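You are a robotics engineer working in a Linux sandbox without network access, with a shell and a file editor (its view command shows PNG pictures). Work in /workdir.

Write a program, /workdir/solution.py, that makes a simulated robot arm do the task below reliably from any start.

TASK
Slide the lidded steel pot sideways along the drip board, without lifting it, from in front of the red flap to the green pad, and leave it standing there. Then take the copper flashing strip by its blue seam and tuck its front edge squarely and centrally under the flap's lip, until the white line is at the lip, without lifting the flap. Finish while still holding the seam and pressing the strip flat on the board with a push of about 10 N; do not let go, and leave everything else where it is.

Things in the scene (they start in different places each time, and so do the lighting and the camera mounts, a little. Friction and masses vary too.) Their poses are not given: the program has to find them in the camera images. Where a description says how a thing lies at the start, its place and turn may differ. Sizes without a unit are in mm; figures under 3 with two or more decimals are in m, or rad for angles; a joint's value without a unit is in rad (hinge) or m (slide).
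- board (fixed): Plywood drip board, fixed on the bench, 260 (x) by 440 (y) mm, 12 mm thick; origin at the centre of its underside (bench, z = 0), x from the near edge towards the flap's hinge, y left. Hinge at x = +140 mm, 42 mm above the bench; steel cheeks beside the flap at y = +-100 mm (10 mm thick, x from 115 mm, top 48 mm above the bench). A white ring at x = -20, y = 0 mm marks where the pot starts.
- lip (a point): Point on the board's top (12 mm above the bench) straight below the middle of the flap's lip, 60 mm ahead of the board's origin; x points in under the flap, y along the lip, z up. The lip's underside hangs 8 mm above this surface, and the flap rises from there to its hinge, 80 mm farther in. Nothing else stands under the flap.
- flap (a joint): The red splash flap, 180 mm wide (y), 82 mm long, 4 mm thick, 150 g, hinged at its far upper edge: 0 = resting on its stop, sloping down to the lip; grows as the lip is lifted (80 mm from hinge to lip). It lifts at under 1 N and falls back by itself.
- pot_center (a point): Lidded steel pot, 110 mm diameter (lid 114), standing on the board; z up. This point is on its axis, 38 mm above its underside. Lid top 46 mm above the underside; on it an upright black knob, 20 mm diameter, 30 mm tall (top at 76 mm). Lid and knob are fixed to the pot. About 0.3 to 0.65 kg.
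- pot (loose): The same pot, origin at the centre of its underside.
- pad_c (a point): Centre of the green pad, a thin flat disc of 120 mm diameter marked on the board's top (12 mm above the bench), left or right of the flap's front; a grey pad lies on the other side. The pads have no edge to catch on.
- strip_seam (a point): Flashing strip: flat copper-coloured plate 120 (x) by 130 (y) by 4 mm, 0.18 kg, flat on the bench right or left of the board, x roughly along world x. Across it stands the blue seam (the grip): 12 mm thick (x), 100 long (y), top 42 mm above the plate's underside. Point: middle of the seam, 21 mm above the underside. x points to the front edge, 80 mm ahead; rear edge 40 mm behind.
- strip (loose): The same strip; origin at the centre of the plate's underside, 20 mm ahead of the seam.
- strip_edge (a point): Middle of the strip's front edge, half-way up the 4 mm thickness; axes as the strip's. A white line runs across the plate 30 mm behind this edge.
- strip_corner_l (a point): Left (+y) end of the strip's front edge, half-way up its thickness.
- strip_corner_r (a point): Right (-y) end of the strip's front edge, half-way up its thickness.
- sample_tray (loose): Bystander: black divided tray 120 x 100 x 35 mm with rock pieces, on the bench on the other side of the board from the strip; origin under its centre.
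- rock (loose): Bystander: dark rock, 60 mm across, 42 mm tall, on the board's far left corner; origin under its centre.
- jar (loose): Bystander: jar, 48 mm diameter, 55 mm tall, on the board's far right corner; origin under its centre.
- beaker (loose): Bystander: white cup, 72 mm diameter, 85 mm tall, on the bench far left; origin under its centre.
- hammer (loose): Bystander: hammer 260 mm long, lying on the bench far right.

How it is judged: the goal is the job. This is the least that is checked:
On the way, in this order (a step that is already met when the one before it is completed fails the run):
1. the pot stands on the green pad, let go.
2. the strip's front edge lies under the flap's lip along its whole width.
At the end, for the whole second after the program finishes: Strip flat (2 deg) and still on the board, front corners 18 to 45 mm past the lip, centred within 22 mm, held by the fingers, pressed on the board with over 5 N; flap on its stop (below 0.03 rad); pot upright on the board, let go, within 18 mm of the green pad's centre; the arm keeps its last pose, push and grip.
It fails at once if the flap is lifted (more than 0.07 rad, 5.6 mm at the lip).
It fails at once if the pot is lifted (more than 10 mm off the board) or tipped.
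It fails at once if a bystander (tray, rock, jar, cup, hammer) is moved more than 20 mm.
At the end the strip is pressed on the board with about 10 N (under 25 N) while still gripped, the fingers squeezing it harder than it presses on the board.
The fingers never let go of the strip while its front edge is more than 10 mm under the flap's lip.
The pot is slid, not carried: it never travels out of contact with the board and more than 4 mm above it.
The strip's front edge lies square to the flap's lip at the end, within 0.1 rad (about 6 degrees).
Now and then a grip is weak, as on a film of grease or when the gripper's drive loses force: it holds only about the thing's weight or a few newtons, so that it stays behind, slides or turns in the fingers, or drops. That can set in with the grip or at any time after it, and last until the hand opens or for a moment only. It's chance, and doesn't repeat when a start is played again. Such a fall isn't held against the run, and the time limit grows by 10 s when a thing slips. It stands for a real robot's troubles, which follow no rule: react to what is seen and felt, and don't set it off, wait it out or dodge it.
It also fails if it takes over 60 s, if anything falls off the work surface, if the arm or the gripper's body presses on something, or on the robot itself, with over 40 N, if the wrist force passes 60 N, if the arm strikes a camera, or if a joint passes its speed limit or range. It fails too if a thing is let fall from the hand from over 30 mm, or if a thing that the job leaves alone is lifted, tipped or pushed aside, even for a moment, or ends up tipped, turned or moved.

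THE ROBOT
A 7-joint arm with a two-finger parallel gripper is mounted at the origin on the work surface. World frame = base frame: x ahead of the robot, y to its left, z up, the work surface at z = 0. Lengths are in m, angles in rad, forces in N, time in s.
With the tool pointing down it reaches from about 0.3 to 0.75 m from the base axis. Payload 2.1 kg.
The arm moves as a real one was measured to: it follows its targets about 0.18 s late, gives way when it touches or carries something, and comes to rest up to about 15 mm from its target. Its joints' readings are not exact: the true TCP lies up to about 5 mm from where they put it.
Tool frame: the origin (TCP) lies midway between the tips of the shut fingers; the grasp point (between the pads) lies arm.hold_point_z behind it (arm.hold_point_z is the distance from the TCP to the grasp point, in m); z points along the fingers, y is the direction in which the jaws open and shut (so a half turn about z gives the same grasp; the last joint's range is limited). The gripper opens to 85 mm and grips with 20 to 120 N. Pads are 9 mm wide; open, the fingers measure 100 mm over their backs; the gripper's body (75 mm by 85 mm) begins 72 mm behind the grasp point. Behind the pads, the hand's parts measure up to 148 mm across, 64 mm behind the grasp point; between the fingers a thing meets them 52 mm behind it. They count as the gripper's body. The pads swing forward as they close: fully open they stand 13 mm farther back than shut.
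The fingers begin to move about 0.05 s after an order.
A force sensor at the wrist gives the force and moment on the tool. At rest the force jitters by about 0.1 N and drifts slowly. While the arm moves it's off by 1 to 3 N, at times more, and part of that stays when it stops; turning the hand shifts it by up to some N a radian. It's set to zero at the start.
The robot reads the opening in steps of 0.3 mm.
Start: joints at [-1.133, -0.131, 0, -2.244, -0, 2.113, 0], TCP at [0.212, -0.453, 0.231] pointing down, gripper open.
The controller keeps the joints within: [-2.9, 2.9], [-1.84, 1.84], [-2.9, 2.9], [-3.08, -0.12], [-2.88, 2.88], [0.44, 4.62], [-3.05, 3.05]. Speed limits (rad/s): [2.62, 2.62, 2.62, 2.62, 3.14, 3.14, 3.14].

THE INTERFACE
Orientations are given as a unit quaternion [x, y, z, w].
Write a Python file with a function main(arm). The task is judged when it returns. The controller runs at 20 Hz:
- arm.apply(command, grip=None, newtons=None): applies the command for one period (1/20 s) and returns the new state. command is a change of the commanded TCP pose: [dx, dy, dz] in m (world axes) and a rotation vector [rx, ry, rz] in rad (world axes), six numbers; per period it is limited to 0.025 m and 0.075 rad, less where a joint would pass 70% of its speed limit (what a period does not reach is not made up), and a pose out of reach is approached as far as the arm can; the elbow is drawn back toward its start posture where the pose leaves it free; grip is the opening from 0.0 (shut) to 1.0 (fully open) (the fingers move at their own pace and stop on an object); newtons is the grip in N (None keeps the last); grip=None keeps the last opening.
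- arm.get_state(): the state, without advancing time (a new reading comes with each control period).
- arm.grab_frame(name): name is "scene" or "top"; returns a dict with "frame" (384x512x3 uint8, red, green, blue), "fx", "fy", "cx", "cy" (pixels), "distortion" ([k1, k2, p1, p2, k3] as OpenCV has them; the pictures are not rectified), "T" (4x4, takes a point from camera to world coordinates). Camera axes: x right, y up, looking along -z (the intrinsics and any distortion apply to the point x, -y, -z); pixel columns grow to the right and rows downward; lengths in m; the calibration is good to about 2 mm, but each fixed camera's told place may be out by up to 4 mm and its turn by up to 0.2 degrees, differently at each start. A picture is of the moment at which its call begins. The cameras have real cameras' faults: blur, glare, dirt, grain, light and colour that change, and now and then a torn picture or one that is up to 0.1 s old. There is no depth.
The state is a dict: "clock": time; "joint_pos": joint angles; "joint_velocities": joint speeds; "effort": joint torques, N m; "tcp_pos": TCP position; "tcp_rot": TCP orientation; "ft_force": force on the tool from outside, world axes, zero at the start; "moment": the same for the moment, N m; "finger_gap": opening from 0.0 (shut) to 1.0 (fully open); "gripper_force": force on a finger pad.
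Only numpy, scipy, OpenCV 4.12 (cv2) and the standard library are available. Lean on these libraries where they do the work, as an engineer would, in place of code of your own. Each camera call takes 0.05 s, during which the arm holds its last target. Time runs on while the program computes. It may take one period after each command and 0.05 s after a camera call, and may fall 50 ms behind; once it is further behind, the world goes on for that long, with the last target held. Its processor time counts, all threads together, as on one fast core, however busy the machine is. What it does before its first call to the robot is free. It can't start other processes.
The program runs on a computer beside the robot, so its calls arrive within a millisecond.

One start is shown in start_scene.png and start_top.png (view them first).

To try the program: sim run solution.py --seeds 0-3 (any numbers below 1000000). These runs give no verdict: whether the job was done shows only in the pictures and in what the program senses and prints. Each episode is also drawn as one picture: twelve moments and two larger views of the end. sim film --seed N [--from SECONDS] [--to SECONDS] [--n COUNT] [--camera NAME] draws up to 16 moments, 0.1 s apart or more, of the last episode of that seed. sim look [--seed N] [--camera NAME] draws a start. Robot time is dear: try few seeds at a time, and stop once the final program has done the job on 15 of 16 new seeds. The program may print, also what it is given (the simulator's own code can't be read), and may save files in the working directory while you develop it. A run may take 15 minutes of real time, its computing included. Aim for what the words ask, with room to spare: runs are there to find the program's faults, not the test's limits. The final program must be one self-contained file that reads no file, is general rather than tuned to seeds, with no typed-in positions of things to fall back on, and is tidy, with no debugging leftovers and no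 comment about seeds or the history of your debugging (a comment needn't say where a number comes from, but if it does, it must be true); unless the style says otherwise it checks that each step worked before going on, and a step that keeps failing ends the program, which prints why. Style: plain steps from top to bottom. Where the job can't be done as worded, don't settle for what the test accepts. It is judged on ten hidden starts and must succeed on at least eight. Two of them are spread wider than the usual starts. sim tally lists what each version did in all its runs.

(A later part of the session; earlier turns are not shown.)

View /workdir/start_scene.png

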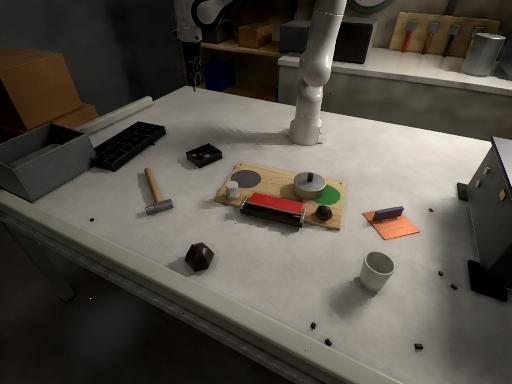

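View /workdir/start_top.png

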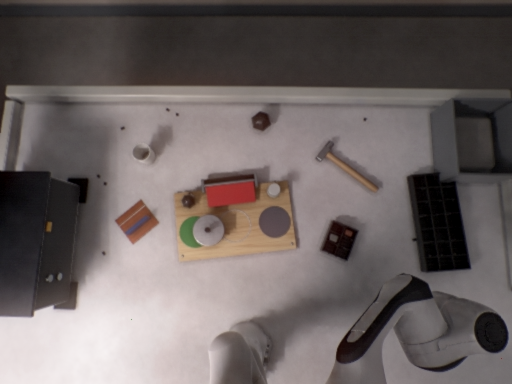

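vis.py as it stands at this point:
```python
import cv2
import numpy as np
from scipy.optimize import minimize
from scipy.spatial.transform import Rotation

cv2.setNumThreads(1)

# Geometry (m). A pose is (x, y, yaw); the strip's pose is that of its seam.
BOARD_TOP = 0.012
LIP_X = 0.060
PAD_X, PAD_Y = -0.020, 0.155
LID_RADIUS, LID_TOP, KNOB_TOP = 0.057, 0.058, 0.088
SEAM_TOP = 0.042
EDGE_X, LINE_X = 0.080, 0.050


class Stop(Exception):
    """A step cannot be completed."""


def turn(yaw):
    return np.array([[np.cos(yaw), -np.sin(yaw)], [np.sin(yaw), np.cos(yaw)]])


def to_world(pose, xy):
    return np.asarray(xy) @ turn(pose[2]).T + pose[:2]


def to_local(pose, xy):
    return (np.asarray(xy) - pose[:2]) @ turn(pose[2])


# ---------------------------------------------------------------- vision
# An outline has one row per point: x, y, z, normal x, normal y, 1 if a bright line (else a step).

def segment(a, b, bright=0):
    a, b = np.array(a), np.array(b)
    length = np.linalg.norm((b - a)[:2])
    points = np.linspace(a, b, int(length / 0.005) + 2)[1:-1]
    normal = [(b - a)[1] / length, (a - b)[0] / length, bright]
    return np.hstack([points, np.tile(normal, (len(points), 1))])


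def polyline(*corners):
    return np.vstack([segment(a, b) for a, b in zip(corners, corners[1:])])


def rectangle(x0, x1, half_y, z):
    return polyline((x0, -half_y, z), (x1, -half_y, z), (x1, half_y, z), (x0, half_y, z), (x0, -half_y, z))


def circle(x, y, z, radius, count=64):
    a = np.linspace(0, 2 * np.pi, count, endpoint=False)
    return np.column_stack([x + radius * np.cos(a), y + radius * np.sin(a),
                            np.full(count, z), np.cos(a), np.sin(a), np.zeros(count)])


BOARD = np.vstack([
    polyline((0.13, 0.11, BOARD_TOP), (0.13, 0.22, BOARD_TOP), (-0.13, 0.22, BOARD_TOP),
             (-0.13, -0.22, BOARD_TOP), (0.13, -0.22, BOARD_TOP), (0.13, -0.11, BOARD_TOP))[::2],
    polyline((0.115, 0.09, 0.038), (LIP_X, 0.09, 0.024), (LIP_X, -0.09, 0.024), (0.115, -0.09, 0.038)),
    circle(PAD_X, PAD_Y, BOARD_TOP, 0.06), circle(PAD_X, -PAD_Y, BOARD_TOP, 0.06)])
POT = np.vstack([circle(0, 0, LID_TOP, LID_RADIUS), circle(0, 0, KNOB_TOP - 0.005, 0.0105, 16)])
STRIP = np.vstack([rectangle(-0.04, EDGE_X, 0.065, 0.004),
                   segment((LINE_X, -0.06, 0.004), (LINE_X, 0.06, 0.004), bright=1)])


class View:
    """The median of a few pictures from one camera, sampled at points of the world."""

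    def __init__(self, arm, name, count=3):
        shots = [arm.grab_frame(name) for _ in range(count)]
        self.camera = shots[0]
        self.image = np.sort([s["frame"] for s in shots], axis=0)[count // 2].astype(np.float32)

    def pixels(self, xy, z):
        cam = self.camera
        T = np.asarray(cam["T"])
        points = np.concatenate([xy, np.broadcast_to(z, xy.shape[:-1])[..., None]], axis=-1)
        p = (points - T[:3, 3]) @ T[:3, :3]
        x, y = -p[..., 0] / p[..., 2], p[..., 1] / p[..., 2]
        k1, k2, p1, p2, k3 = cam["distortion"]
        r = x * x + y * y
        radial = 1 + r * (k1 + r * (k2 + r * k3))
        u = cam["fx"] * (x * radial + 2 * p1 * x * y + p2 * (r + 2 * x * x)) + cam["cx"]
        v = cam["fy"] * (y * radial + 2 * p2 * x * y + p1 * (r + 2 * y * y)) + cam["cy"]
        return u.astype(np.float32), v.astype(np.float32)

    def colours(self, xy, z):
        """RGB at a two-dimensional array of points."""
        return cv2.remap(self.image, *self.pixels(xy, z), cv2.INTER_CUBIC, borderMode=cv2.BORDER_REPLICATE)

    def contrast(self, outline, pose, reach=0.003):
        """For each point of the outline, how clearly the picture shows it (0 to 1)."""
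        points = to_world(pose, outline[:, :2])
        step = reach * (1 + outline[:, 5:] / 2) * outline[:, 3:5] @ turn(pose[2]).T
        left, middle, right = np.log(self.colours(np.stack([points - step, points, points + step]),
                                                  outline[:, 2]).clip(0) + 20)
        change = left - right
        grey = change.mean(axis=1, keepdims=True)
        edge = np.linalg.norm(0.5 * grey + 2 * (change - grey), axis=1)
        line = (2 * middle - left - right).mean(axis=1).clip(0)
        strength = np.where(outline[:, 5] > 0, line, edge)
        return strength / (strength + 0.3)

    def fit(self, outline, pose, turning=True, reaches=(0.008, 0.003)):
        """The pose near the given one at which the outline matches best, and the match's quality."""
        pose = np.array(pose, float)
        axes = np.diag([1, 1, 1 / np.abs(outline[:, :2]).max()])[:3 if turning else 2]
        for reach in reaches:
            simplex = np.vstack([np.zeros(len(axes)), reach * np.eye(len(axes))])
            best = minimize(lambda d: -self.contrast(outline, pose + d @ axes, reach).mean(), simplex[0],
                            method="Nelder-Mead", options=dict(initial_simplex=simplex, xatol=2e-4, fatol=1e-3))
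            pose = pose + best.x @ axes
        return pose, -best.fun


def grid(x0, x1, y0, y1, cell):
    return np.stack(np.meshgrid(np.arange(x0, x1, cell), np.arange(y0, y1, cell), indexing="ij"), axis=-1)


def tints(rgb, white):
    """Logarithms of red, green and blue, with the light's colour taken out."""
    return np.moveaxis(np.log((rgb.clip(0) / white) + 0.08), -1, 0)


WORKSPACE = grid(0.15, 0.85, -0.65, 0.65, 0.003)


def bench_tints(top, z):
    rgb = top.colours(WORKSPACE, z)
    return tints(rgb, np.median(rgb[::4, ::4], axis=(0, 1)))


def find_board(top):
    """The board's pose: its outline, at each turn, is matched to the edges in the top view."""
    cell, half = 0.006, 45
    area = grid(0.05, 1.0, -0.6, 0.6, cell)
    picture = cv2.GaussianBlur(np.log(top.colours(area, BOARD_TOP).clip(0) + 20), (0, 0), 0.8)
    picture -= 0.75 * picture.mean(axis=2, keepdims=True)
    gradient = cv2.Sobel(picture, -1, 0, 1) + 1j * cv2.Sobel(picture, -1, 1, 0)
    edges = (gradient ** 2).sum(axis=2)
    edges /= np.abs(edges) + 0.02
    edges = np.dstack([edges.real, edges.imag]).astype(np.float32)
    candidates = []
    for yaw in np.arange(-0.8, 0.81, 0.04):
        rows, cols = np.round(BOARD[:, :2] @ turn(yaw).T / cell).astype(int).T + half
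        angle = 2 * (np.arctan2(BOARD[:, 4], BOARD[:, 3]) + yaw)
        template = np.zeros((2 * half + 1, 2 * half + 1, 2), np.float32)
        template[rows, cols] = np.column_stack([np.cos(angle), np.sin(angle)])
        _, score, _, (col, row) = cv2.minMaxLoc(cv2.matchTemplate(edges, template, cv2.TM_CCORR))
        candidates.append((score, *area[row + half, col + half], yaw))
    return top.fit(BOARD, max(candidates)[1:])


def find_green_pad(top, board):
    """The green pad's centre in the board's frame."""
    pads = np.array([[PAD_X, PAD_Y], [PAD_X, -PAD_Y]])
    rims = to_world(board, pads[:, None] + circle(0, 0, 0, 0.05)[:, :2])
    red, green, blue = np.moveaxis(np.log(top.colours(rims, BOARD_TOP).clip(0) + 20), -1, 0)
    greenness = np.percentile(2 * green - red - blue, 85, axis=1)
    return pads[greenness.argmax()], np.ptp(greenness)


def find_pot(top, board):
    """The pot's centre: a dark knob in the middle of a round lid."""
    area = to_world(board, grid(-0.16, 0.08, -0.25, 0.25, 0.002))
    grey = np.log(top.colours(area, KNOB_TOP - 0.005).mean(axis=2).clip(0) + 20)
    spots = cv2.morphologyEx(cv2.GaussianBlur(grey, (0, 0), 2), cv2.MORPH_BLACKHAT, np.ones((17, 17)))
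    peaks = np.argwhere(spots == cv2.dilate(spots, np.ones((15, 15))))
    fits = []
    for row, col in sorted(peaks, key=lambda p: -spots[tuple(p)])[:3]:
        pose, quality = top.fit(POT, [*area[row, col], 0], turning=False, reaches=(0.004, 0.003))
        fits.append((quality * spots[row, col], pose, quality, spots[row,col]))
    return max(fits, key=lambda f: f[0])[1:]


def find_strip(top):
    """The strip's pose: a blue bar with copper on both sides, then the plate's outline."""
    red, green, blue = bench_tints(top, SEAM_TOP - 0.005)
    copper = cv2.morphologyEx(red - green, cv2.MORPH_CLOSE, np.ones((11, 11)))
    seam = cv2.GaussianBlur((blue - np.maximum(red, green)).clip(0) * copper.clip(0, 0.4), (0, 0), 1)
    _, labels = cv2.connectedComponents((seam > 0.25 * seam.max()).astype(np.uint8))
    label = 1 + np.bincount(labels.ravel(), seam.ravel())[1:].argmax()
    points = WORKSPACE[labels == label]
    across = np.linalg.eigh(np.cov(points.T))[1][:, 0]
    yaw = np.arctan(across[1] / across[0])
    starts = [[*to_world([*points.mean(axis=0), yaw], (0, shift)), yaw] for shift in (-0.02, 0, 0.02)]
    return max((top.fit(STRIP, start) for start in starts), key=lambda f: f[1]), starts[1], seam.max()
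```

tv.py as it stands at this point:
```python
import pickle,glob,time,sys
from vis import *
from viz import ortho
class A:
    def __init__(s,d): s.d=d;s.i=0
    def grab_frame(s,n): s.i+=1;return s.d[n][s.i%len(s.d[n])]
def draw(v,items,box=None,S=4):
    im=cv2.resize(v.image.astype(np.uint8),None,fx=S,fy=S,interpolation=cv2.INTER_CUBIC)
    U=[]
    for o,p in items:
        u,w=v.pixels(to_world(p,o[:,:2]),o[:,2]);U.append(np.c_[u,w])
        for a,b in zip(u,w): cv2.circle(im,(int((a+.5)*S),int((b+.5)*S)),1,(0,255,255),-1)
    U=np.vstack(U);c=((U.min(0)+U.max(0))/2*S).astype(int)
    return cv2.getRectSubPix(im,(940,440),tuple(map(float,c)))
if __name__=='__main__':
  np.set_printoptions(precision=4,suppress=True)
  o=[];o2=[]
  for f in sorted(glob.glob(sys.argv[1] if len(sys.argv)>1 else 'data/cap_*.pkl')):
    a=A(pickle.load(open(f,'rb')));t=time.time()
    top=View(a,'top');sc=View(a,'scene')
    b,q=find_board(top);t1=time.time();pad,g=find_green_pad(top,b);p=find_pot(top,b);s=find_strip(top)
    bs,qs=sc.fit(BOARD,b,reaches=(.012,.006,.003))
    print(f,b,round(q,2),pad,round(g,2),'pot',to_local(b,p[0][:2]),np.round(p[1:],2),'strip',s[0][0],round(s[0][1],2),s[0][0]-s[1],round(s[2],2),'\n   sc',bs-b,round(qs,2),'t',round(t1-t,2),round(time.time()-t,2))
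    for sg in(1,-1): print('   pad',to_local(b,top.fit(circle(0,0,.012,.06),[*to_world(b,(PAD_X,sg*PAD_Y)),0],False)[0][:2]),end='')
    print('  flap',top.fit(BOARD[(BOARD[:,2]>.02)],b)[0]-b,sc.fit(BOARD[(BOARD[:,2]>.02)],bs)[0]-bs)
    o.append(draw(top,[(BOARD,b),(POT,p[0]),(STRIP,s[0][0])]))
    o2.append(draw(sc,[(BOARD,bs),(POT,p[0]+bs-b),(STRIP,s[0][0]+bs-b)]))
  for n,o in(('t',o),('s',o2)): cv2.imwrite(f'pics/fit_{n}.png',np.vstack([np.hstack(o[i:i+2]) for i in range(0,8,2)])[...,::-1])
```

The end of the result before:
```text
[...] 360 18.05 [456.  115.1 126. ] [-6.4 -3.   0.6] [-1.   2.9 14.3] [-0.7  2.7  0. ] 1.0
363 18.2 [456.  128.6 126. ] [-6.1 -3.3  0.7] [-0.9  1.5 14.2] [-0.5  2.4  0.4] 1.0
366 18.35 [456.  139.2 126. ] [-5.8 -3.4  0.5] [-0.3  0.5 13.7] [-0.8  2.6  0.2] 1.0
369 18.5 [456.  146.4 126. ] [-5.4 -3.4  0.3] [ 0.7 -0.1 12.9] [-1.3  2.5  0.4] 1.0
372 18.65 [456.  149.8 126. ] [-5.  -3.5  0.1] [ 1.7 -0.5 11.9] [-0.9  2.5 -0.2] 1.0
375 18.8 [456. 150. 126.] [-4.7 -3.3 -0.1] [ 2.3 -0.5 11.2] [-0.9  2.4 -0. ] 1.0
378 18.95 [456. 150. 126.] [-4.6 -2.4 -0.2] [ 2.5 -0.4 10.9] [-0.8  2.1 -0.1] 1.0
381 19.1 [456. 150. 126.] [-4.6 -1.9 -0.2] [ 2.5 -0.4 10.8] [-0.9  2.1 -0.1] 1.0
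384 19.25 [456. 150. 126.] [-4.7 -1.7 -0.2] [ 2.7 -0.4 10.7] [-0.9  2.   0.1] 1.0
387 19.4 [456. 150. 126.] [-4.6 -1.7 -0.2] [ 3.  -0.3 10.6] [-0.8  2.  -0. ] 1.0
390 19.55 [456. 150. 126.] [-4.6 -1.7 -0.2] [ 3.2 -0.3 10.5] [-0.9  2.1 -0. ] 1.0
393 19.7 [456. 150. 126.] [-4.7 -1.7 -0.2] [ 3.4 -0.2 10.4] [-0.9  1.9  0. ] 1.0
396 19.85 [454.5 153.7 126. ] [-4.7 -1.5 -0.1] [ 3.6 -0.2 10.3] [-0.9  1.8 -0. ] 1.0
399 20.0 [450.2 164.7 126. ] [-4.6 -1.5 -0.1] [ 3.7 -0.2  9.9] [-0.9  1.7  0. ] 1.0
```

```bash
cd /workdir; cat > solution.py <<'E'
"""Slide the pot onto the green pad, then tuck the flashing strip under the flap and press it down."""
from collections import deque

import cv2
import numpy as np
from scipy.optimize import minimize
from scipy.spatial.transform import Rotation

cv2.setNumThreads(1)

# A pose is (x, y, yaw); the strip's pose is that of its seam. Lengths in m, forces in N.
BOARD_TOP = 0.012
BOARD_HALF = (0.13, 0.22)
LIP_X = 0.060                       # ahead of the board's centre
PAD_RADIUS = 0.060
LID_RADIUS, LID_TOP, KNOB_TOP, KNOB_WIDTH = 0.057, 0.058, 0.088, 0.020
SEAM_TOP, SEAM_WIDTH = 0.042, 0.012
EDGE_X, LINE_X = 0.080, 0.050       # the strip's front edge and white line, ahead of the seam
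FULL_OPENING = 0.085

TRAVEL_Z = 0.135                    # fingertips clear of everything on the bench
KNOB_GRASP_Z = LID_TOP + 0.009
SEAM_GRASP_Z = 0.012                # fingertips above the strip's underside
READY_X = LIP_X - EDGE_X - 0.025    # the seam's place on the board before the strip goes in
MIN_REACH = 0.275
KNOB_GRIP, SEAM_GRIP = 30, 70
SLIDING_PUSH, FINAL_PUSH = 4.0, 10.5
ATTEMPTS = 4


class Stop(Exception):
    """The job cannot go on."""


class Retry(Exception):
    """A step went wrong and has to be done again."""


def turn(yaw):
    return np.array([[np.cos(yaw), -np.sin(yaw)], [np.sin(yaw), np.cos(yaw)]])


def to_world(pose, xy):
    return np.asarray(xy) @ turn(pose[2]).T + pose[:2]


def to_local(pose, xy):
    return (np.asarray(xy) - pose[:2]) @ turn(pose[2])


# ---------------------------------------------------------------------------------- vision
# An outline has a row for each point: x, y, z, the normal's x and y, and 1 if the point is
# on a bright line or 0 if it is on a step in colour.

def segment(a, b, bright=0):
    a, b = np.array(a), np.array(b)
    length = np.linalg.norm((b - a)[:2])
    points = np.linspace(a, b, int(length / 0.005) + 2)[1:-1]
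    normal = [(b - a)[1] / length, (a - b)[0] / length, bright]
    return np.hstack([points, np.tile(normal, (len(points), 1))])


def polyline(corners, z):
    corners = np.column_stack([corners, np.broadcast_to(z, len(corners))])
    return np.vstack([segment(a, b) for a, b in zip(corners, corners[1:])])


def circle(centre, z, radius, count=64):
    angle = np.linspace(0, 2 * np.pi, count, endpoint=False)
    normals = np.column_stack([np.cos(angle), np.sin(angle)])
    return np.column_stack([centre + radius * normals, np.full(count, z), normals, np.zeros(count)])


def grid(x0, x1, y0, y1, cell):
    return np.stack(np.meshgrid(np.arange(x0, x1, cell), np.arange(y0, y1, cell), indexing="ij"), axis=-1)


FLAP = polyline([(0.12, 0.09), (LIP_X, 0.09), (LIP_X, -0.09), (0.12, -0.09)], [0.039, 0.024, 0.024, 0.039])
BOARD = np.vstack([FLAP, polyline([(0.13, 0.11), (0.13, 0.22), (-0.13, 0.22), (-0.13, -0.22),
                                   (0.13, -0.22), (0.13, -0.11)], BOARD_TOP)[::2]])
POT = np.vstack([circle((0, 0), LID_TOP, LID_RADIUS), circle((0, 0), KNOB_TOP - 0.005, KNOB_WIDTH / 2, 16)])
STRIP = np.vstack([polyline([(-0.04, -0.065), (EDGE_X, -0.065), (EDGE_X, 0.065), (-0.04, 0.065),
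                             (-0.04, -0.065)], 0.004),
                   segment((LINE_X, -0.065, 0.004), (LINE_X, 0.065, 0.004), bright=1)])
STRIP_FRONT = STRIP[STRIP[:, 0] > 0] + [0, 0, BOARD_TOP, 0, 0, 0]   # on the board, not hidden by the seam


class View:
    """The median of three pictures from one camera, to be sampled at points of the world."""

    def __init__(self, arm, name):
        shots = [arm.grab_frame(name) for _ in range(3)]
        self.camera = shots[0]
        a, b, c = (shot["frame"] for shot in shots)
        self.image = np.clip(c, np.minimum(a, b), np.maximum(a, b)).astype(np.float32)
        light = self.image ** 2
        self.even_light = light / (cv2.GaussianBlur(light.mean(axis=2), (0, 0), 6)[..., None] + 500)

    def pixels(self, xy, z):
        cam = self.camera
        T = np.asarray(cam["T"])
        points = np.concatenate([xy, np.broadcast_to(z, xy.shape[:-1])[..., None]], axis=-1)
        p = (points - T[:3, 3]) @ T[:3, :3]
        x, y = -p[..., 0] / p[..., 2], p[..., 1] / p[..., 2]
        k1, k2, p1, p2, k3 = cam["distortion"]
        r = x * x + y * y
        radial = 1 + r * (k1 + r * (k2 + r * k3))
        u = cam["fx"] * (x * radial + 2 * p1 * x * y + p2 * (r + 2 * x * x)) + cam["cx"]
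        v = cam["fy"] * (y * radial + 2 * p2 * x * y + p1 * (r + 2 * y * y)) + cam["cy"]
        return u.astype(np.float32), v.astype(np.float32)

    def sample(self, image, xy, z):
        return cv2.remap(image, *self.pixels(xy, z), cv2.INTER_CUBIC, borderMode=cv2.BORDER_REPLICATE).clip(0)

    def log_colours(self, xy, z):
        return np.log(self.sample(self.image, xy, z) + 15)

    def match(self, outline, pose, reach=0.003):
        """How clearly the picture shows the outline at this pose, from 0 to 1."""
        points = to_world(pose, outline[:, :2])
        step = reach * (1 + outline[:, 5:] / 2) * outline[:, 3:5] @ turn(pose[2]).T
        left, middle, right = self.sample(self.even_light, np.stack([points - step, points, points + step]),
                                          outline[:, 2])
        change = left - right
        edge = np.linalg.norm(change - 0.75 * change.mean(axis=1, keepdims=True), axis=1)
        line = (middle - np.maximum(left, right)).mean(axis=1).clip(0) * 2
        strength = np.where(outline[:, 5] > 0, line, edge)
        return np.mean(strength / (strength + 0.3))

    def fit(self, outline, pose, turning=True, reaches=(0.008, 0.003)):
        """The pose near the given one at which the outline matches best, and how well it matches."""
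        pose = np.array(pose, float)
        axes = np.diag([1, 1, 1 / np.abs(outline[:, :2]).max()])[:3 if turning else 2]
        for reach in reaches:
            simplex = np.vstack([np.zeros(len(axes)), reach * np.eye(len(axes))])
            best = minimize(lambda d: -self.match(outline, pose + d @ axes, reach), simplex[0],
                            method="Nelder-Mead", options=dict(initial_simplex=simplex, xatol=2e-4, fatol=1e-3))
            pose = pose + best.x @ axes
        return pose, -best.fun

    def search(self, outline, pose, span):
        """Like fit, for a pose that may be out by as much as span."""
        starts = [np.add(pose, [*shift, 0]) for shift in grid(-span, span + 1e-6, -span, span + 1e-6, 0.003).reshape(-1, 2)]
        return self.fit(outline, max(starts, key=lambda start: self.match(outline, start)), reaches=(0.003,))


def seen(name, fit, least=0.25):
    pose, quality = fit
    if quality < least:
        raise Retry(f"cannot make out the {name}")
    return pose


def find_board(top):
    """The board's pose: its outline, at each turn, is matched to the edges in the picture."""
    cell, half = 0.006, 45
    area = grid(0.05, 1.0, -0.6, 0.6, cell)
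    picture = cv2.GaussianBlur(top.log_colours(area, BOARD_TOP), (0, 0), 0.8)
    picture -= 0.75 * picture.mean(axis=2, keepdims=True)
    edges = ((cv2.Sobel(picture, -1, 0, 1) + 1j * cv2.Sobel(picture, -1, 1, 0)) ** 2).sum(axis=2)
    edges /= np.abs(edges) + 0.02
    edges = np.dstack([edges.real, edges.imag]).astype(np.float32)
    candidates = []
    for yaw in np.arange(-0.8, 0.81, 0.04):
        rows, cols = np.round(BOARD[:, :2] @ turn(yaw).T / cell).astype(int).T + half
        angle = 2 * (np.arctan2(BOARD[:, 4], BOARD[:, 3]) + yaw)
        template = np.zeros((2 * half + 1, 2 * half + 1, 2), np.float32)
        template[rows, cols] = np.column_stack([np.cos(angle), np.sin(angle)])
        _, score, _, (col, row) = cv2.minMaxLoc(cv2.matchTemplate(edges, template, cv2.TM_CCORR))
        candidates.append((score, *area[row + half, col + half], yaw))
    return seen("board", top.fit(BOARD, max(candidates)[1:]))


def find_pot(top, board):
    """The pot's centre on the board: a dark knob in the middle of a round lid."""
    area = to_world(board, grid(-0.14, 0.06, -0.24, 0.24, 0.002))
    grey = cv2.GaussianBlur(top.log_colours(area, KNOB_TOP - 0.005).mean(axis=2), (0, 0), 2)
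    spots = cv2.morphologyEx(grey, cv2.MORPH_BLACKHAT, np.ones((17, 17)))
    peaks = map(tuple, np.argwhere(spots == cv2.dilate(spots, np.ones((15, 15)))))
    fits = {peak: top.fit(POT, [*area[peak], 0], turning=False, reaches=(0.004, 0.003))
            for peak in sorted(peaks, key=lambda peak: -spots[peak])[:3]}
    best = max(fits, key=lambda peak: fits[peak][1] ** 2 * spots[peak])
    return to_local(board, seen("pot", fits[best])[:2])


def find_green_pad(top, board, pot):
    """The green pad's centre on the board; the pot may hide part of it."""
    cell = 0.003
    area = grid(-0.13, 0.13, -0.24, 0.24, cell)
    greenness = cv2.GaussianBlur(top.log_colours(to_world(board, area), BOARD_TOP) @ [-1, 1, 0], (0, 0), 1)
    green = (greenness > (greenness.max() + np.median(greenness)) / 2).astype(np.float32)
    hidden = np.linalg.norm(area - pot, axis=2) < LID_RADIUS + 0.005
    disc = cv2.getStructuringElement(cv2.MORPH_ELLIPSE, (2 * round(PAD_RADIUS / cell) + 1,) * 2)
    cover = cv2.filter2D(np.where(hidden, 0, 2 * green - 1), -1, disc, borderType=cv2.BORDER_CONSTANT)
    centre = area[np.unravel_index(cover.argmax(), cover.shape)]
    rim = circle((0, 0), BOARD_TOP, PAD_RADIUS)
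    rim = rim[np.linalg.norm(centre + rim[:, :2] - pot, axis=1) > LID_RADIUS + 0.01]
    fit = top.fit(rim, [*to_world(board, centre), board[2]], turning=False, reaches=(0.003,))
    return to_local(board, seen("green pad", fit)[:2])


def find_strip(top, board):
    """The strip's pose on the board's axes: a blue bar with copper round it, then the plate's outline."""
    area = grid(0.15, 0.85, -0.65, 0.65, 0.003)
    colours = top.log_colours(area, SEAM_TOP - 0.005)
    red, green, blue = np.moveaxis(colours - np.median(colours[::4, ::4], axis=(0, 1)), -1, 0)
    copper = cv2.morphologyEx(red - green, cv2.MORPH_CLOSE, np.ones((11, 11))).clip(0, 0.4)
    seam = cv2.GaussianBlur((blue - np.maximum(red, green)).clip(0) * copper, (0, 0), 1)
    _, labels = cv2.connectedComponents((seam >= 0.25 * seam.max()).astype(np.uint8))
    points = area[labels == 1 + np.bincount(labels.ravel(), seam.ravel())[1:].argmax()]
    across = np.linalg.eigh(np.cov(points.T, bias=True))[1][:, 0] @ turn(board[2])
    guess = [*points.mean(axis=0), board[2] + np.arctan(across[1] / across[0])]
    fits = [top.fit(STRIP, [*to_world(guess, (0, shift)), guess[2]]) for shift in (-0.02, 0, 0.02)]
    strip = seen("strip", max(fits, key=lambda fit: fit[1]))
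    return np.array([*to_local(board, strip[:2]), strip[2] - board[2]])


# ---------------------------------------------------------------------------------- motion

class Hand:
    """Moves the downward-pointing tool to targets (x, y, z, yaw) given on the board's axes.

    The arm lags and sticks, so its error against the delayed target is integrated into the command.
    While `push` is set, the height is adjusted to hold that downward force instead.
    """
    PERIOD = 0.05

    def __init__(self, arm, board):
        self.arm, self.board = arm, board
        self.state = arm.get_state()
        self.sent_position = np.array(self.state["tcp_pos"])
        self.sent_rotation = Rotation.from_quat(self.state["tcp_rot"])
        self.target = self.pose()
        self.recent = deque([self.target] * 4, maxlen=4)
        self.trim = np.zeros(6)
        self.forces = deque([np.zeros(3)] * 4, maxlen=4)
        self.zero = np.zeros(3)
        self.push = None
        self.held = None            # (width, grip) of what the fingers should be holding

    def pose(self):
        position = self.state["tcp_pos"]
        x_axis = Rotation.from_quat(self.state["tcp_rot"]).apply([1, 0, 0])[:2] @ turn(self.board[2])
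        return np.array([*to_local(self.board, position[:2]), position[2], np.arctan2(x_axis[1], x_axis[0])])

    def in_world(self, target):
        return (np.array([*to_world(self.board, target[:2]), target[2]]),
                Rotation.from_euler("xz", [np.pi, target[3] + self.board[2]]))

    def error(self, target):
        position, rotation = self.in_world(target)
        return np.concatenate([position - self.state["tcp_pos"],
                               (rotation * Rotation.from_quat(self.state["tcp_rot"]).inv()).as_rotvec()])

    def force(self):
        return np.mean(self.forces, axis=0) - self.zero

    def gap(self):
        return self.state["finger_gap"] * FULL_OPENING

    def tick(self, **fingers):
        """One control period towards the target."""
        correction = 0.16 * self.error(self.recent[0])
        if self.push is not None:
            correction[2] = np.clip(1e-4 * (self.forces[-1][2] - self.zero[2] - self.push), -0.0006, 0.001)
        limit = [0.025] * 3 + [0.08] * 3
        self.trim = np.clip(self.trim + correction, np.negative(limit), limit)
        self.recent.append(self.target)
        position, rotation = self.in_world(self.target)
        position, rotation = position + self.trim[:3], Rotation.from_rotvec(self.trim[3:]) * rotation
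        command = [*(position - self.sent_position), *(rotation * self.sent_rotation.inv()).as_rotvec()]
        self.state = self.arm.apply(command, **fingers)
        self.sent_position, self.sent_rotation = position, rotation
        self.forces.append(np.array(self.state["ft_force"]))
        if np.linalg.norm(self.force()) > 35:
            raise Stop("the hand has run into something")
        if self.held:
            self.check_grip()

    def check_grip(self):
        width, grip = self.held
        if abs(self.gap() - width) > 0.003:
            raise Retry(f"the fingers are {self.gap() * 1000:.1f} mm apart instead of {width * 1000:.0f}")
        if self.state["gripper_force"] < 0.4 * grip:
            raise Retry(f"the grip is down to {self.state['gripper_force']:.0f} N")

    def wait(self, seconds):
        for _ in range(round(seconds / self.PERIOD)):
            self.tick()

    def move(self, x=None, y=None, z=None, yaw=None, speed=0.25):
        """A smooth straight move; what is not given stays as it is."""
        start = self.target
        goal = np.array([old if new is None else new for old, new in zip(start, (x, y, z, yaw))])
        distance, angle = np.linalg.norm((goal - start)[:3]), abs(goal[3] - start[3])
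        seconds = max(distance / speed, np.sqrt(5 * distance), angle / 0.8, np.sqrt(angle))
        for phase in np.linspace(0, np.pi, int(seconds / self.PERIOD) + 2)[1:]:
            self.target = start + (goal - start) * (1 - np.cos(phase)) / 2
            self.tick()

    def settle(self, tolerance=0.0015, seconds=1.5):
        """Wait until the arm has come to its target."""
        for _ in range(round(seconds / self.PERIOD)):
            self.tick()
            error = self.error(self.target)
            miss = np.linalg.norm(error[:3 if self.push is None else 2])
            if miss < tolerance and np.linalg.norm(error[3:]) < 6 * tolerance:
                return
        if miss > 0.008:
            raise Retry(f"the arm stays {miss * 1000:.0f} mm from its target")

    def tare(self):
        self.zero = np.mean(self.forces, axis=0)

    def grasp(self, width, grip):
        gaps = deque(maxlen=4)
        self.tick(grip=0.0, newtons=grip)
        for _ in range(30):
            self.tick()
            gaps.append(self.gap())
            if len(gaps) == 4 and np.ptp(gaps) < 0.0005:
                break
        self.held = (width, grip)
        self.check_grip()

    def press(self, push, seconds=3.0):
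        """Come down until the downward force is steady at `push`."""
        self.push = push
        for _ in range(round(seconds / self.PERIOD)):
            self.tick()
            if abs(self.force()[2] - push) < 0.7 and np.ptp(np.array(self.forces)[:, 2]) < 0.8:
                return
        raise Retry(f"the push is {self.force()[2]:.1f} N instead of {push:.1f}")

    def stop_pressing(self):
        """Go back to holding a height, the present one, without a jump in the command."""
        if self.push is not None:
            rise = self.pose()[2] - self.target[2]
            self.target = self.target + [0, 0, rise, 0]
            self.trim[2] -= rise
            self.recent.extend([self.target] * 4)
            self.push = None

    def release(self):
        """Open the fingers and rise clear."""
        self.held = None
        if self.push is not None:
            self.push = 0.0
            self.wait(0.3)
        self.stop_pressing()
        self.tick(grip=1.0)
        self.wait(0.5)
        self.move(z=TRAVEL_Z)

    def stand_aside(self, side):
        """Go where the arm hides neither the board nor the strip from the top camera."""
        self.move(*to_local(self.board, (0.24, 0.40 * side)), z=0.18, yaw=side * np.pi / 2, speed=0.3)
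        self.wait(0.2)


# ---------------------------------------------------------------------------------- the job

def report(arm, text):
    print(f"{arm.get_state()['clock']:5.1f} s  {text}")


def survey(arm):
    """The board's pose according to each camera, and the pot, the green pad and the strip on its axes."""
    for _ in range(ATTEMPTS):
        try:
            top, scene = View(arm, "top"), View(arm, "scene")
            board = find_board(top)
            pot = find_pot(top, board)
            pad = find_green_pad(top, board, pot)
            outline = np.vstack([BOARD, circle(pad, BOARD_TOP, PAD_RADIUS)])
            scene_board = seen("board from the side", scene.search(outline, board, 0.015), 0.2)
            return board, scene_board, pot, pad, find_strip(top, board)
        except Retry as trouble:
            report(arm, trouble)
    raise Stop("the scene cannot be made out")


def slide_pot(hand, pot, goal, yaw):
    """Take the pot by its knob and slide it, leaning on it a little so that it stays on the board."""
    hand.move(*pot, z=TRAVEL_Z, yaw=yaw, speed=0.3)
    hand.move(z=KNOB_GRASP_Z + 0.002, speed=0.1)
    hand.settle()
    hand.tare()
    hand.grasp(KNOB_WIDTH, KNOB_GRIP)
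    hand.press(SLIDING_PUSH)
    hand.move(*goal, speed=0.07)
    hand.settle()


def pick_up_strip(hand, strip, side):
    corners = to_world(strip, STRIP[:, :2])
    support = BOARD_TOP * np.any(np.all(np.abs(corners) < BOARD_HALF, axis=1))
    hand.move(*strip[:2], z=TRAVEL_Z, yaw=strip[2] + side * np.pi / 2, speed=0.3)
    hand.move(z=support + SEAM_GRASP_Z, speed=0.1)
    hand.settle(0.001)
    hand.tare()
    hand.grasp(SEAM_WIDTH, SEAM_GRIP)


def carry_strip(hand, pot, side):
    """Bring the strip, just clear of the board, to the front of the flap and set it down there."""
    x, y = hand.target[:2]
    clearance = 0.015
    lane, height = READY_X - 0.02, BOARD_TOP + clearance
    if y * np.sign(pot[1]) > 0.02:
        # The pot is in the way: pass on its near side, or over it if the arm cannot fold that far.
        near_side = pot[0] - LID_RADIUS - clearance - EDGE_X
        way = to_world(hand.board, np.linspace((min(x, near_side), y), (near_side, 0)))
        if np.linalg.norm(way, axis=1).min() > MIN_REACH:
            lane = near_side
        else:
            height = KNOB_TOP + clearance
    hand.move(z=height + SEAM_GRASP_Z, speed=0.1)
    hand.move(x=min(x, lane), yaw=side * np.pi / 2, speed=0.12)
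    hand.move(lane, 0, speed=0.18)
    hand.move(READY_X, z=BOARD_TOP + SEAM_GRASP_Z + 0.008, speed=0.12)
    hand.settle()
    hand.tare()
    hand.press(SLIDING_PUSH)


def held_strip(arm, hand, scene_board):
    """The strip's pose on the board's axes, seen from the side while it lies in front of the flap."""
    expected = [*to_world(scene_board, hand.pose()[:2]), scene_board[2]]
    fit = View(arm, "scene").search(STRIP_FRONT, expected, 0.012)
    print('fit', fit, expected)
    strip = seen("strip in front of the flap", fit)
    return np.array([*to_local(scene_board, strip[:2]), strip[2] - scene_board[2]])


def tuck_strip(arm, hand, scene_board):
    """Square and centre the strip, slide it in until the white line is at the lip, and press it."""
    strip = held_strip(arm, hand, scene_board)
    x, y, _, yaw = hand.pose()
    report(arm, f"strip in front of the flap: {np.round(strip, 4)} hand {np.round(hand.pose(), 4)}")
    hand.move(y=y - strip[1], yaw=yaw - strip[2], speed=0.03)
    hand.move(x=x + LIP_X - LINE_X - strip[0], speed=0.035)
    hand.settle(0.001)
    hand.press(FINAL_PUSH)
    hand.wait(0.5)


def do_job(arm):
    # 1. Find everything. The two cameras err independently, so the arm goes by their mean.
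    top_board, scene_board, pot, pad, strip = survey(arm)
    hand = Hand(arm, (top_board + scene_board) / 2)
    side = np.sign(strip[1])
    report(arm, f"board {np.round(hand.board, 3)}; on its axes: pot {np.round(pot, 3)}, "
                f"green pad {np.round(pad, 3)}, strip {np.round(strip, 3)}")

    # 2. Slide the pot onto the green pad, let go and look at where it stands.
    for attempt in range(ATTEMPTS):
        try:
            slide_pot(hand, pot, pad, yaw=attempt % 2 * side * np.pi / 2)
        except Retry as trouble:
            report(arm, f"pot: {trouble}")
        hand.release()
        hand.stand_aside(side)
        top = View(arm, "top")
        pot = find_pot(top, top_board)
        miss = np.linalg.norm(pot - pad)
        report(arm, f"the pot stands {miss * 1000:.1f} mm from the pad's centre {np.round(pot-pad,4)}")
        if miss < 0.010:
            break
    else:
        raise Stop("the pot does not get onto the green pad")

    # 3. Take the strip, tuck it under the flap and press it.
    for attempt in range(ATTEMPTS):
        try:
            pick_up_strip(hand, strip, side)
            carry_strip(hand, pot, side)
            tuck_strip(arm, hand, scene_board)
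            report(arm, f"done: the strip is tucked in and pressed with {hand.force()[2]:.1f} N")
            return
        except Retry as trouble:
            report(arm, f"strip: {trouble}")
        hand.held = None
        if hand.target[0] > READY_X and abs(hand.target[1]) < 0.05:
            hand.move(x=READY_X, speed=0.05)
            hand.settle(0.003)
        hand.release()
        hand.stand_aside(side)
        strip = find_strip(View(arm, "top"), top_board)
    raise Stop("the strip does not get under the flap")


def main(arm):
    try:
        do_job(arm)
    except (Stop, Retry) as reason:
        report(arm, f"stopped: {reason}")
E
cat > wrap.txt <<'E'

_main=main
def main(arm):
    import pickle,hashlib
    class W:
        hold_point_z=arm.hold_point_z
        log=[];frames=[]
        def get_state(s): return arm.get_state()
        def grab_frame(s,n):
            f=arm.grab_frame(n);s.frames.append((n,arm.get_state()['clock'],f));return f
        def apply(s,c,**k):
            import sys
            fr=sys._getframe(1);h=fr.f_locals.get('self');names=[]
            while fr and fr.f_code.co_name!='do_job': names.append(fr.f_code.co_name);fr=fr.f_back
            if 'FAULT' in globals(): k=FAULT(h,names,k)
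            st=arm.apply(c,**k);s.log.append((st,h.target.copy(),h.trim.copy(),h.push,h.zero.copy(),'/'.join(names[::-1][:-1]),h.board));return st
    w=W()
    try: _main(w)
    finally:
        for n in ('scene','top'):
            for i in range(3): w.grab_frame(n)
        h=hashlib.md5(np.array(w.frames[0][2]['T']).tobytes()).hexdigest()[:6]
        import os
        k=0
        while os.path.exists(f'data/run_{h}_{k}.pkl'):k+=1
        pickle.dump((w.log,w.frames),open(f'data/run_{h}_{k}.pkl','wb'));print('log',f'{h}_{k}')
E
cat > tv.py <<'E'
import pickle,glob,time,sys
import solution
from solution import *
class A:
    def __init__(s,d): s.d=d;s.i=0
    def grab_frame(s,n): s.i+=1;return s.d[n][s.i%len(s.d[n])]
    def get_state(s): return {'clock':0}
def draw(v,items,S=4,size=(940,440)):
    im=cv2.resize(v.image.astype(np.uint8),None,fx=S,fy=S,interpolation=cv2.INTER_CUBIC)
    U=[]
    for o,p in items:
        u,w=v.pixels(to_world(p,o[:,:2]),o[:,2]);U.append(np.c_[u,w])
        for a,b in zip(u,w): cv2.circle(im,(int((a+.5)*S),int((b+.5)*S)),1,(0,255,255),-1)
    U=np.vstack(U);c=((U.min(0)+U.max(0))/2*S).astype(int)
    return cv2.getRectSubPix(im,size,tuple(map(float,c)))
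def sheet(name,o,n=2):
    o=o+[o[0]*0]*(-len(o)%n)
    cv2.imwrite(f'pics/{name}.png',np.vstack([np.hstack(o[i:i+n]) for i in range(0,len(o),n)])[...,::-1])
if __name__=='__main__':
  np.set_printoptions(precision=1,suppress=True,linewidth=200)
  _s=solution.seen
  def sn(n,f,l=.25): print(round(f[1],2),end=' ');return _s(n,f,l)
  solution.seen=sn
  o=[];o2=[]
  for f in sorted(glob.glob(sys.argv[1] if len(sys.argv)>1 else 'data/cap_*.pkl')):
    a=A(pickle.load(open(f,'rb')));t=time.time()
    b,bs,pot,pad,st=survey(a);t=time.time()-t
    top=View(a,'top');sc=View(a,'scene')
    print(f[-10:-4],b*1e3,(bs-b)*1e3,pot*1e3,pad*1e3,st*1e3,round(t,2),'flap',(top.fit(FLAP,b)[0]-b)*1e3,(sc.fit(FLAP,bs)[0]-bs)*1e3)
    for v,bb,oo in((top,b,o),(sc,bs,o2)):
      oo.append(draw(v,[(BOARD,bb),(circle(pad,.012,.06),bb),(POT,[*to_world(bb,pot),0]),(STRIP,[*to_world(bb,st[:2]),st[2]+bb[2]])]))
  sheet('fit_t',o);sheet('fit_s',o2)
E
python3 tv.py
```

View /workdir/pics/fit_s.png

```text
0.49 0.44 0.58 0.51 0.51 1e2ef5 [473.9 111.8 179.3] [ 6.6 -5.8 -1.7] [-21.7  -7.3] [-24.9 152.1] [-61.3 331.5 -71.4] 0.17 flap [ 0.1  0.5 -3.2] [ 4.2 -3.4 53.9]
0.46 0.48 0.58 0.52 0.56 26325d [458.5 123.6 -88.7] [ 0.2 -2.4  3.9] [-41.8  -8.1] [-29.1 152.4] [ -39.  -433.7  520.5] 0.17 flap [0.5 0.1 1.2] [ 1.1  0.8 -4.5]
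0.44 0.47 0.62 0.42 0.57 3a0ded [ 470.8   67.5 -198. ] [-9.5 -3.3 -3.4] [-45.3 -24.3] [ -15.3 -153.4] [ -43.3 -346.5 -274.4] 0.17 flap [ 0.9 -0.6 11.4] [-0.2 -0.5 -0.2]
0.49 0.49 0.64 0.47 0.57 3b4927 [ 531.2  -84.6 -167.7] [-1.9  2.3  9. ] [-30.5  68. ] [-18.9 156.1] [ -36.6 -315.6   22.1] 0.17 flap [ 1.2 -0.1 -3.1] [-2.6 -0.2 25.9]
0.48 0.46 0.63 0.48 0.47 6573f8 [ 470.    99.5 -171.9] [-1.3 -0.8  3.7] [-30.9  26.9] [ -26.7 -150.8] [ -46.6 -498.2   32.9] 0.17 flap [ 2.2  0.4 -4.1] [ 0.4 -0.1  6.6]
0.52 0.54 0.66 0.49 0.54 7eb102 [477.6 -71.1 -43. ] [ 3.5  1.1 -5.5] [ -22.8 -109.1] [-10.7 155.8] [ -81.4 -388.7  152.5] 0.16 flap [ 0.5 -0.6  6.1] [-0.5 -2.  23. ]
0.47 0.47 0.63 0.41 0.54 885085 [519.6  65.7  29.8] [ 0.8  2.9 -6.9] [-47.7 -42.4] [-28.2 153.2] [-158.4 -494.5  187.1] 0.18 flap [ 0.5  1.  -7.3] [ 0.5 -3.2 16.6]
0.49 0.47 0.66 0.49 0.54 88b07f [ 566.1  112.  -110.3] [-0.8  1.6 -4.9] [-30.3  42.9] [ -12.9 -151.7] [-215.9  315.9  420.3] 0.18 flap [ 1.8 -0.3  2.9] [ 2.4 -3.8 23.1]
```

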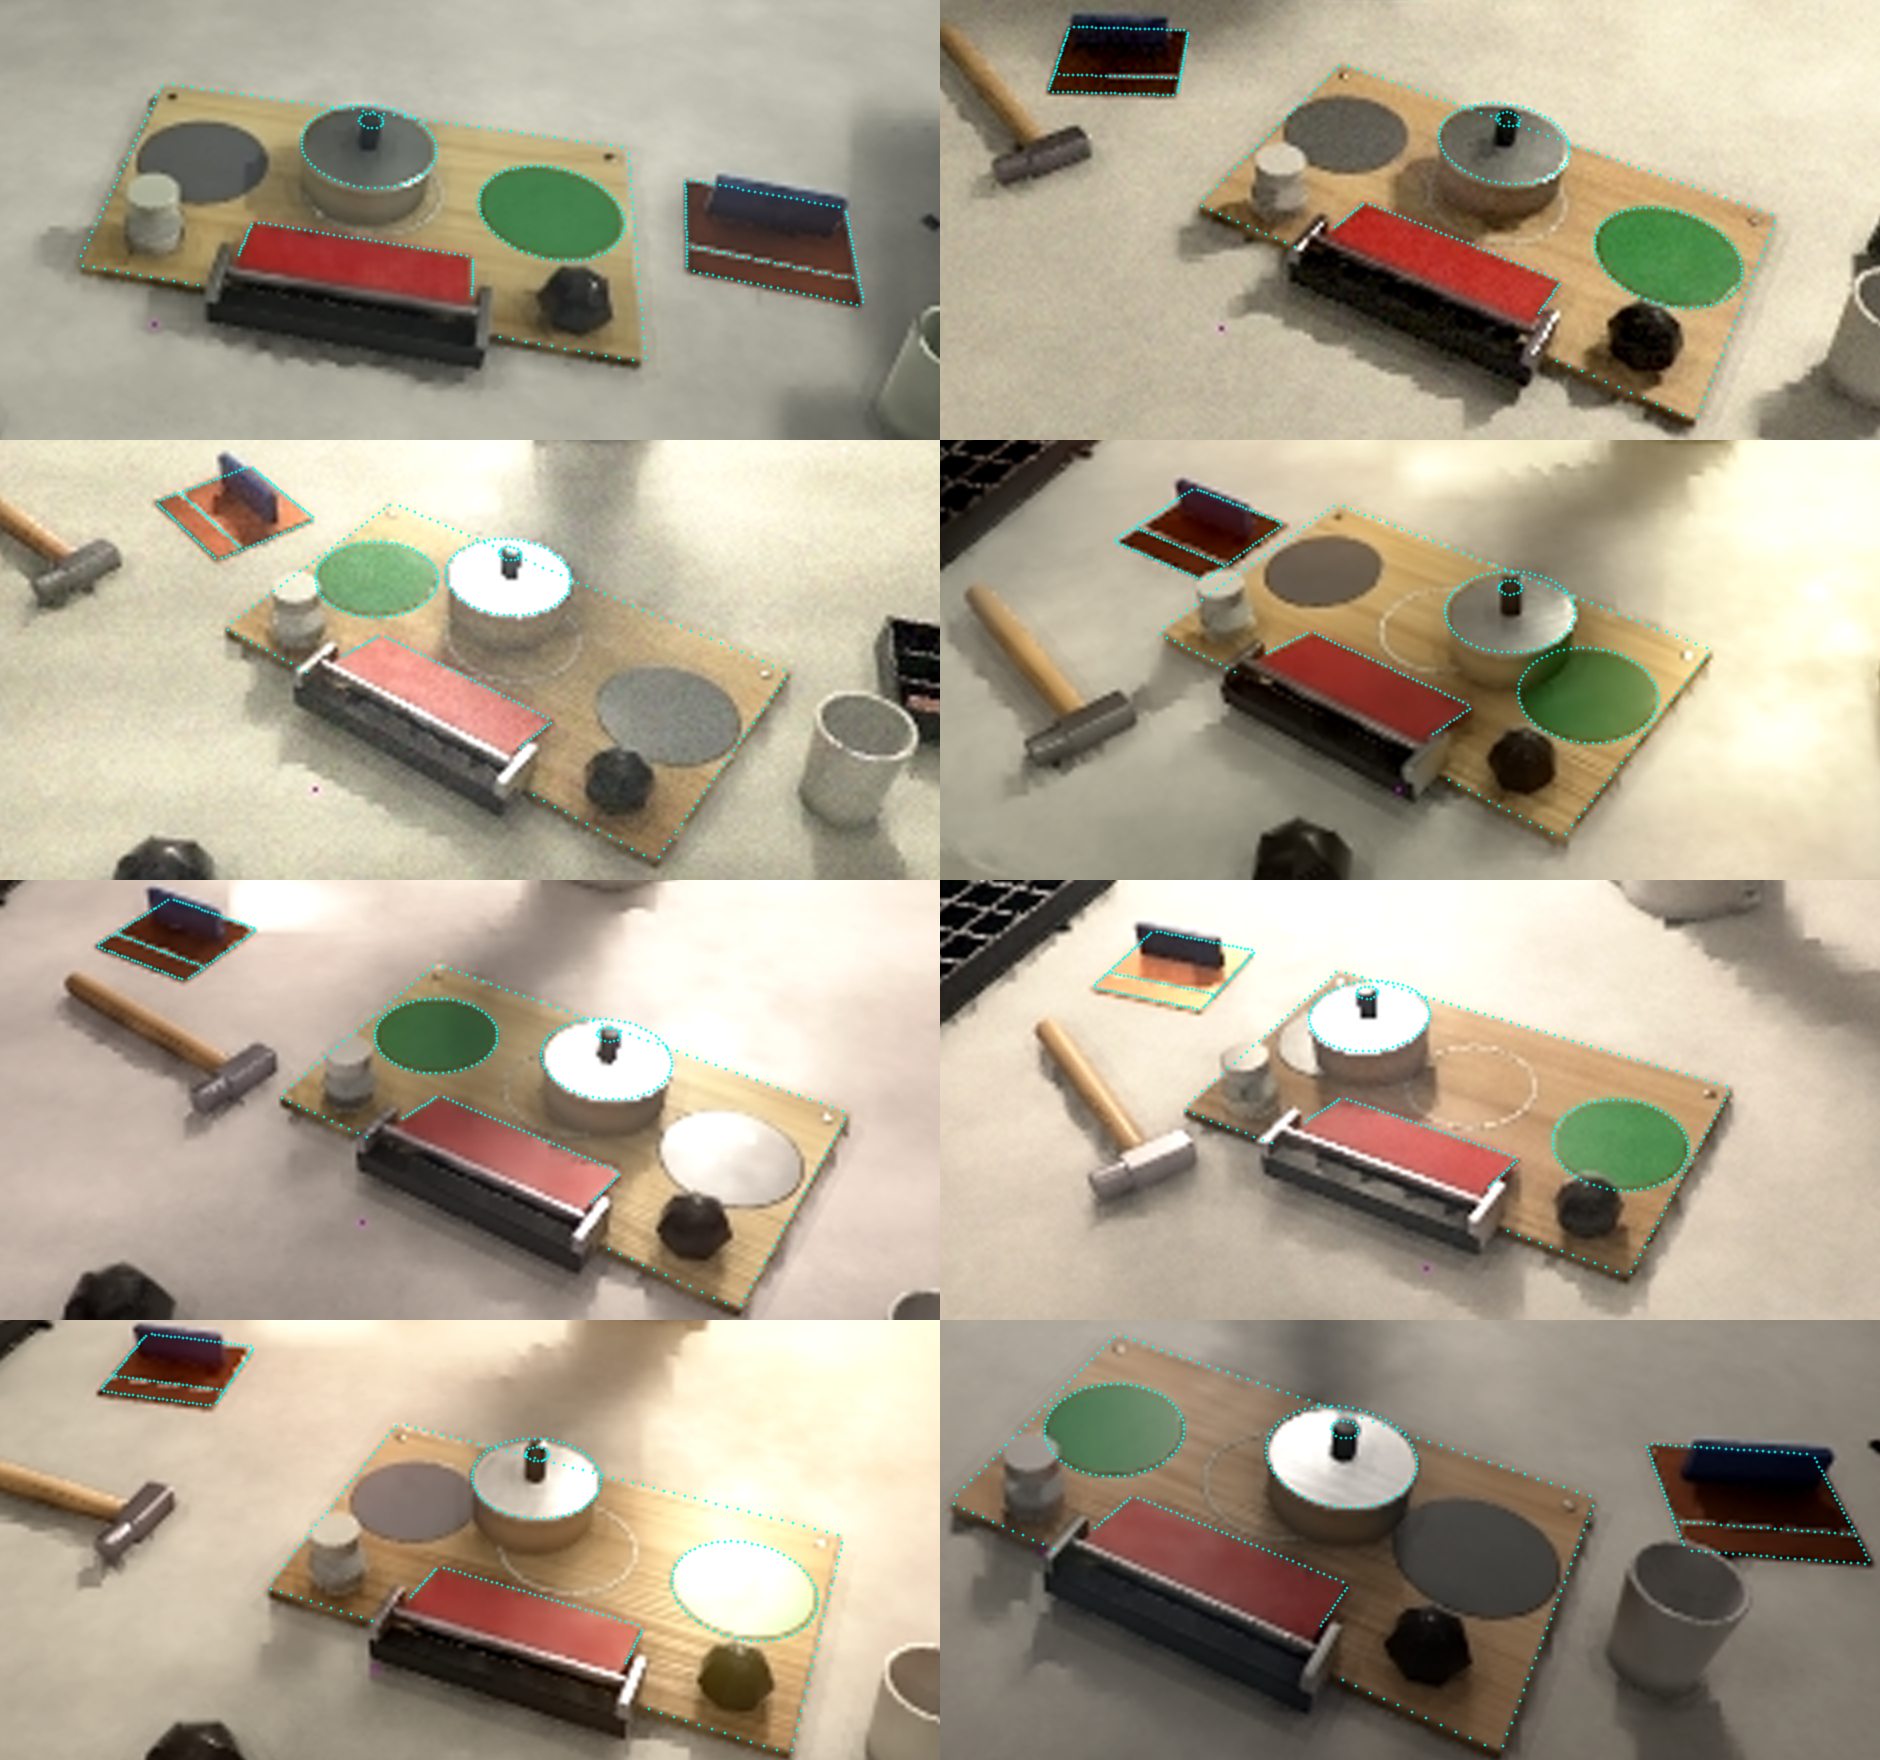

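```bash
cd /workdir; cat > lg.py <<'E'
import pickle,sys,numpy as np
from solution import *
np.set_printoptions(precision=1,suppress=True,linewidth=220,formatter={'float':lambda x:'%6.1f'%x})
L,F=pickle.load(open(f'data/run_{sys.argv[1]}.pkl','rb'))
t0,t1,k=[float(x) for x in sys.argv[2:5]]
for s,t,trim,push,zero,name,b in [l for l in L if t0<=l[0]['clock']<=t1][::int(k)]:
    h=Hand.__new__(Hand);h.state=s;h.board=b
    print('%5.2f'%s['clock'],h.pose()[:3]*1e3,'err',h.error(t)*1e3,'tz%5.1f'%(trim[2]*1e3),'F',s['ft_force']-zero,'M',s['moment']*100,'%4.1f %3.0f'%(h.gap()*1e3,s['gripper_force']),name[-22:])
E
cat solution.py wrap.txt > dev.py; sim run dev.py --seeds 0
```

```text
seed 0: ran (78.73 s, 0.47 s of it while the program computed)
  peaks (forces smoothed over 0.04 s; joint_speed as a share of its limit): {'wrist_N': 27.24, 'joint_speed': 0.35}
  printed:
      0.5 s  board [ 0.466  0.066 -0.201]; on its axes: pot [-0.045 -0.024], green pad [-0.015 -0.153], strip [-0.043 -0.347 -0.274]
      6.4 s  pot: the fingers are 15.1 mm apart instead of 20
     10.2 s  the pot stands 123.1 mm from the pad's centre [-0.0026  0.1231]
     22.8 s  the pot stands 8.4 mm from the pad's centre [-0.0082  0.0017]
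     29.2 s  strip: the grip is down to 21 N
     44.5 s  strip: the push is 2.6 N instead of 4.0
     58.9 s  strip: the push is 1.8 N instead of 4.0
     73.3 s  strip: the push is 1.9 N instead of 4.0
     77.1 s  stopped: the strip does not get under the flap
    log 3a0ded_0
seed 0 drawn, picture: /workdir/pics/film_10_0.png
1 run
```

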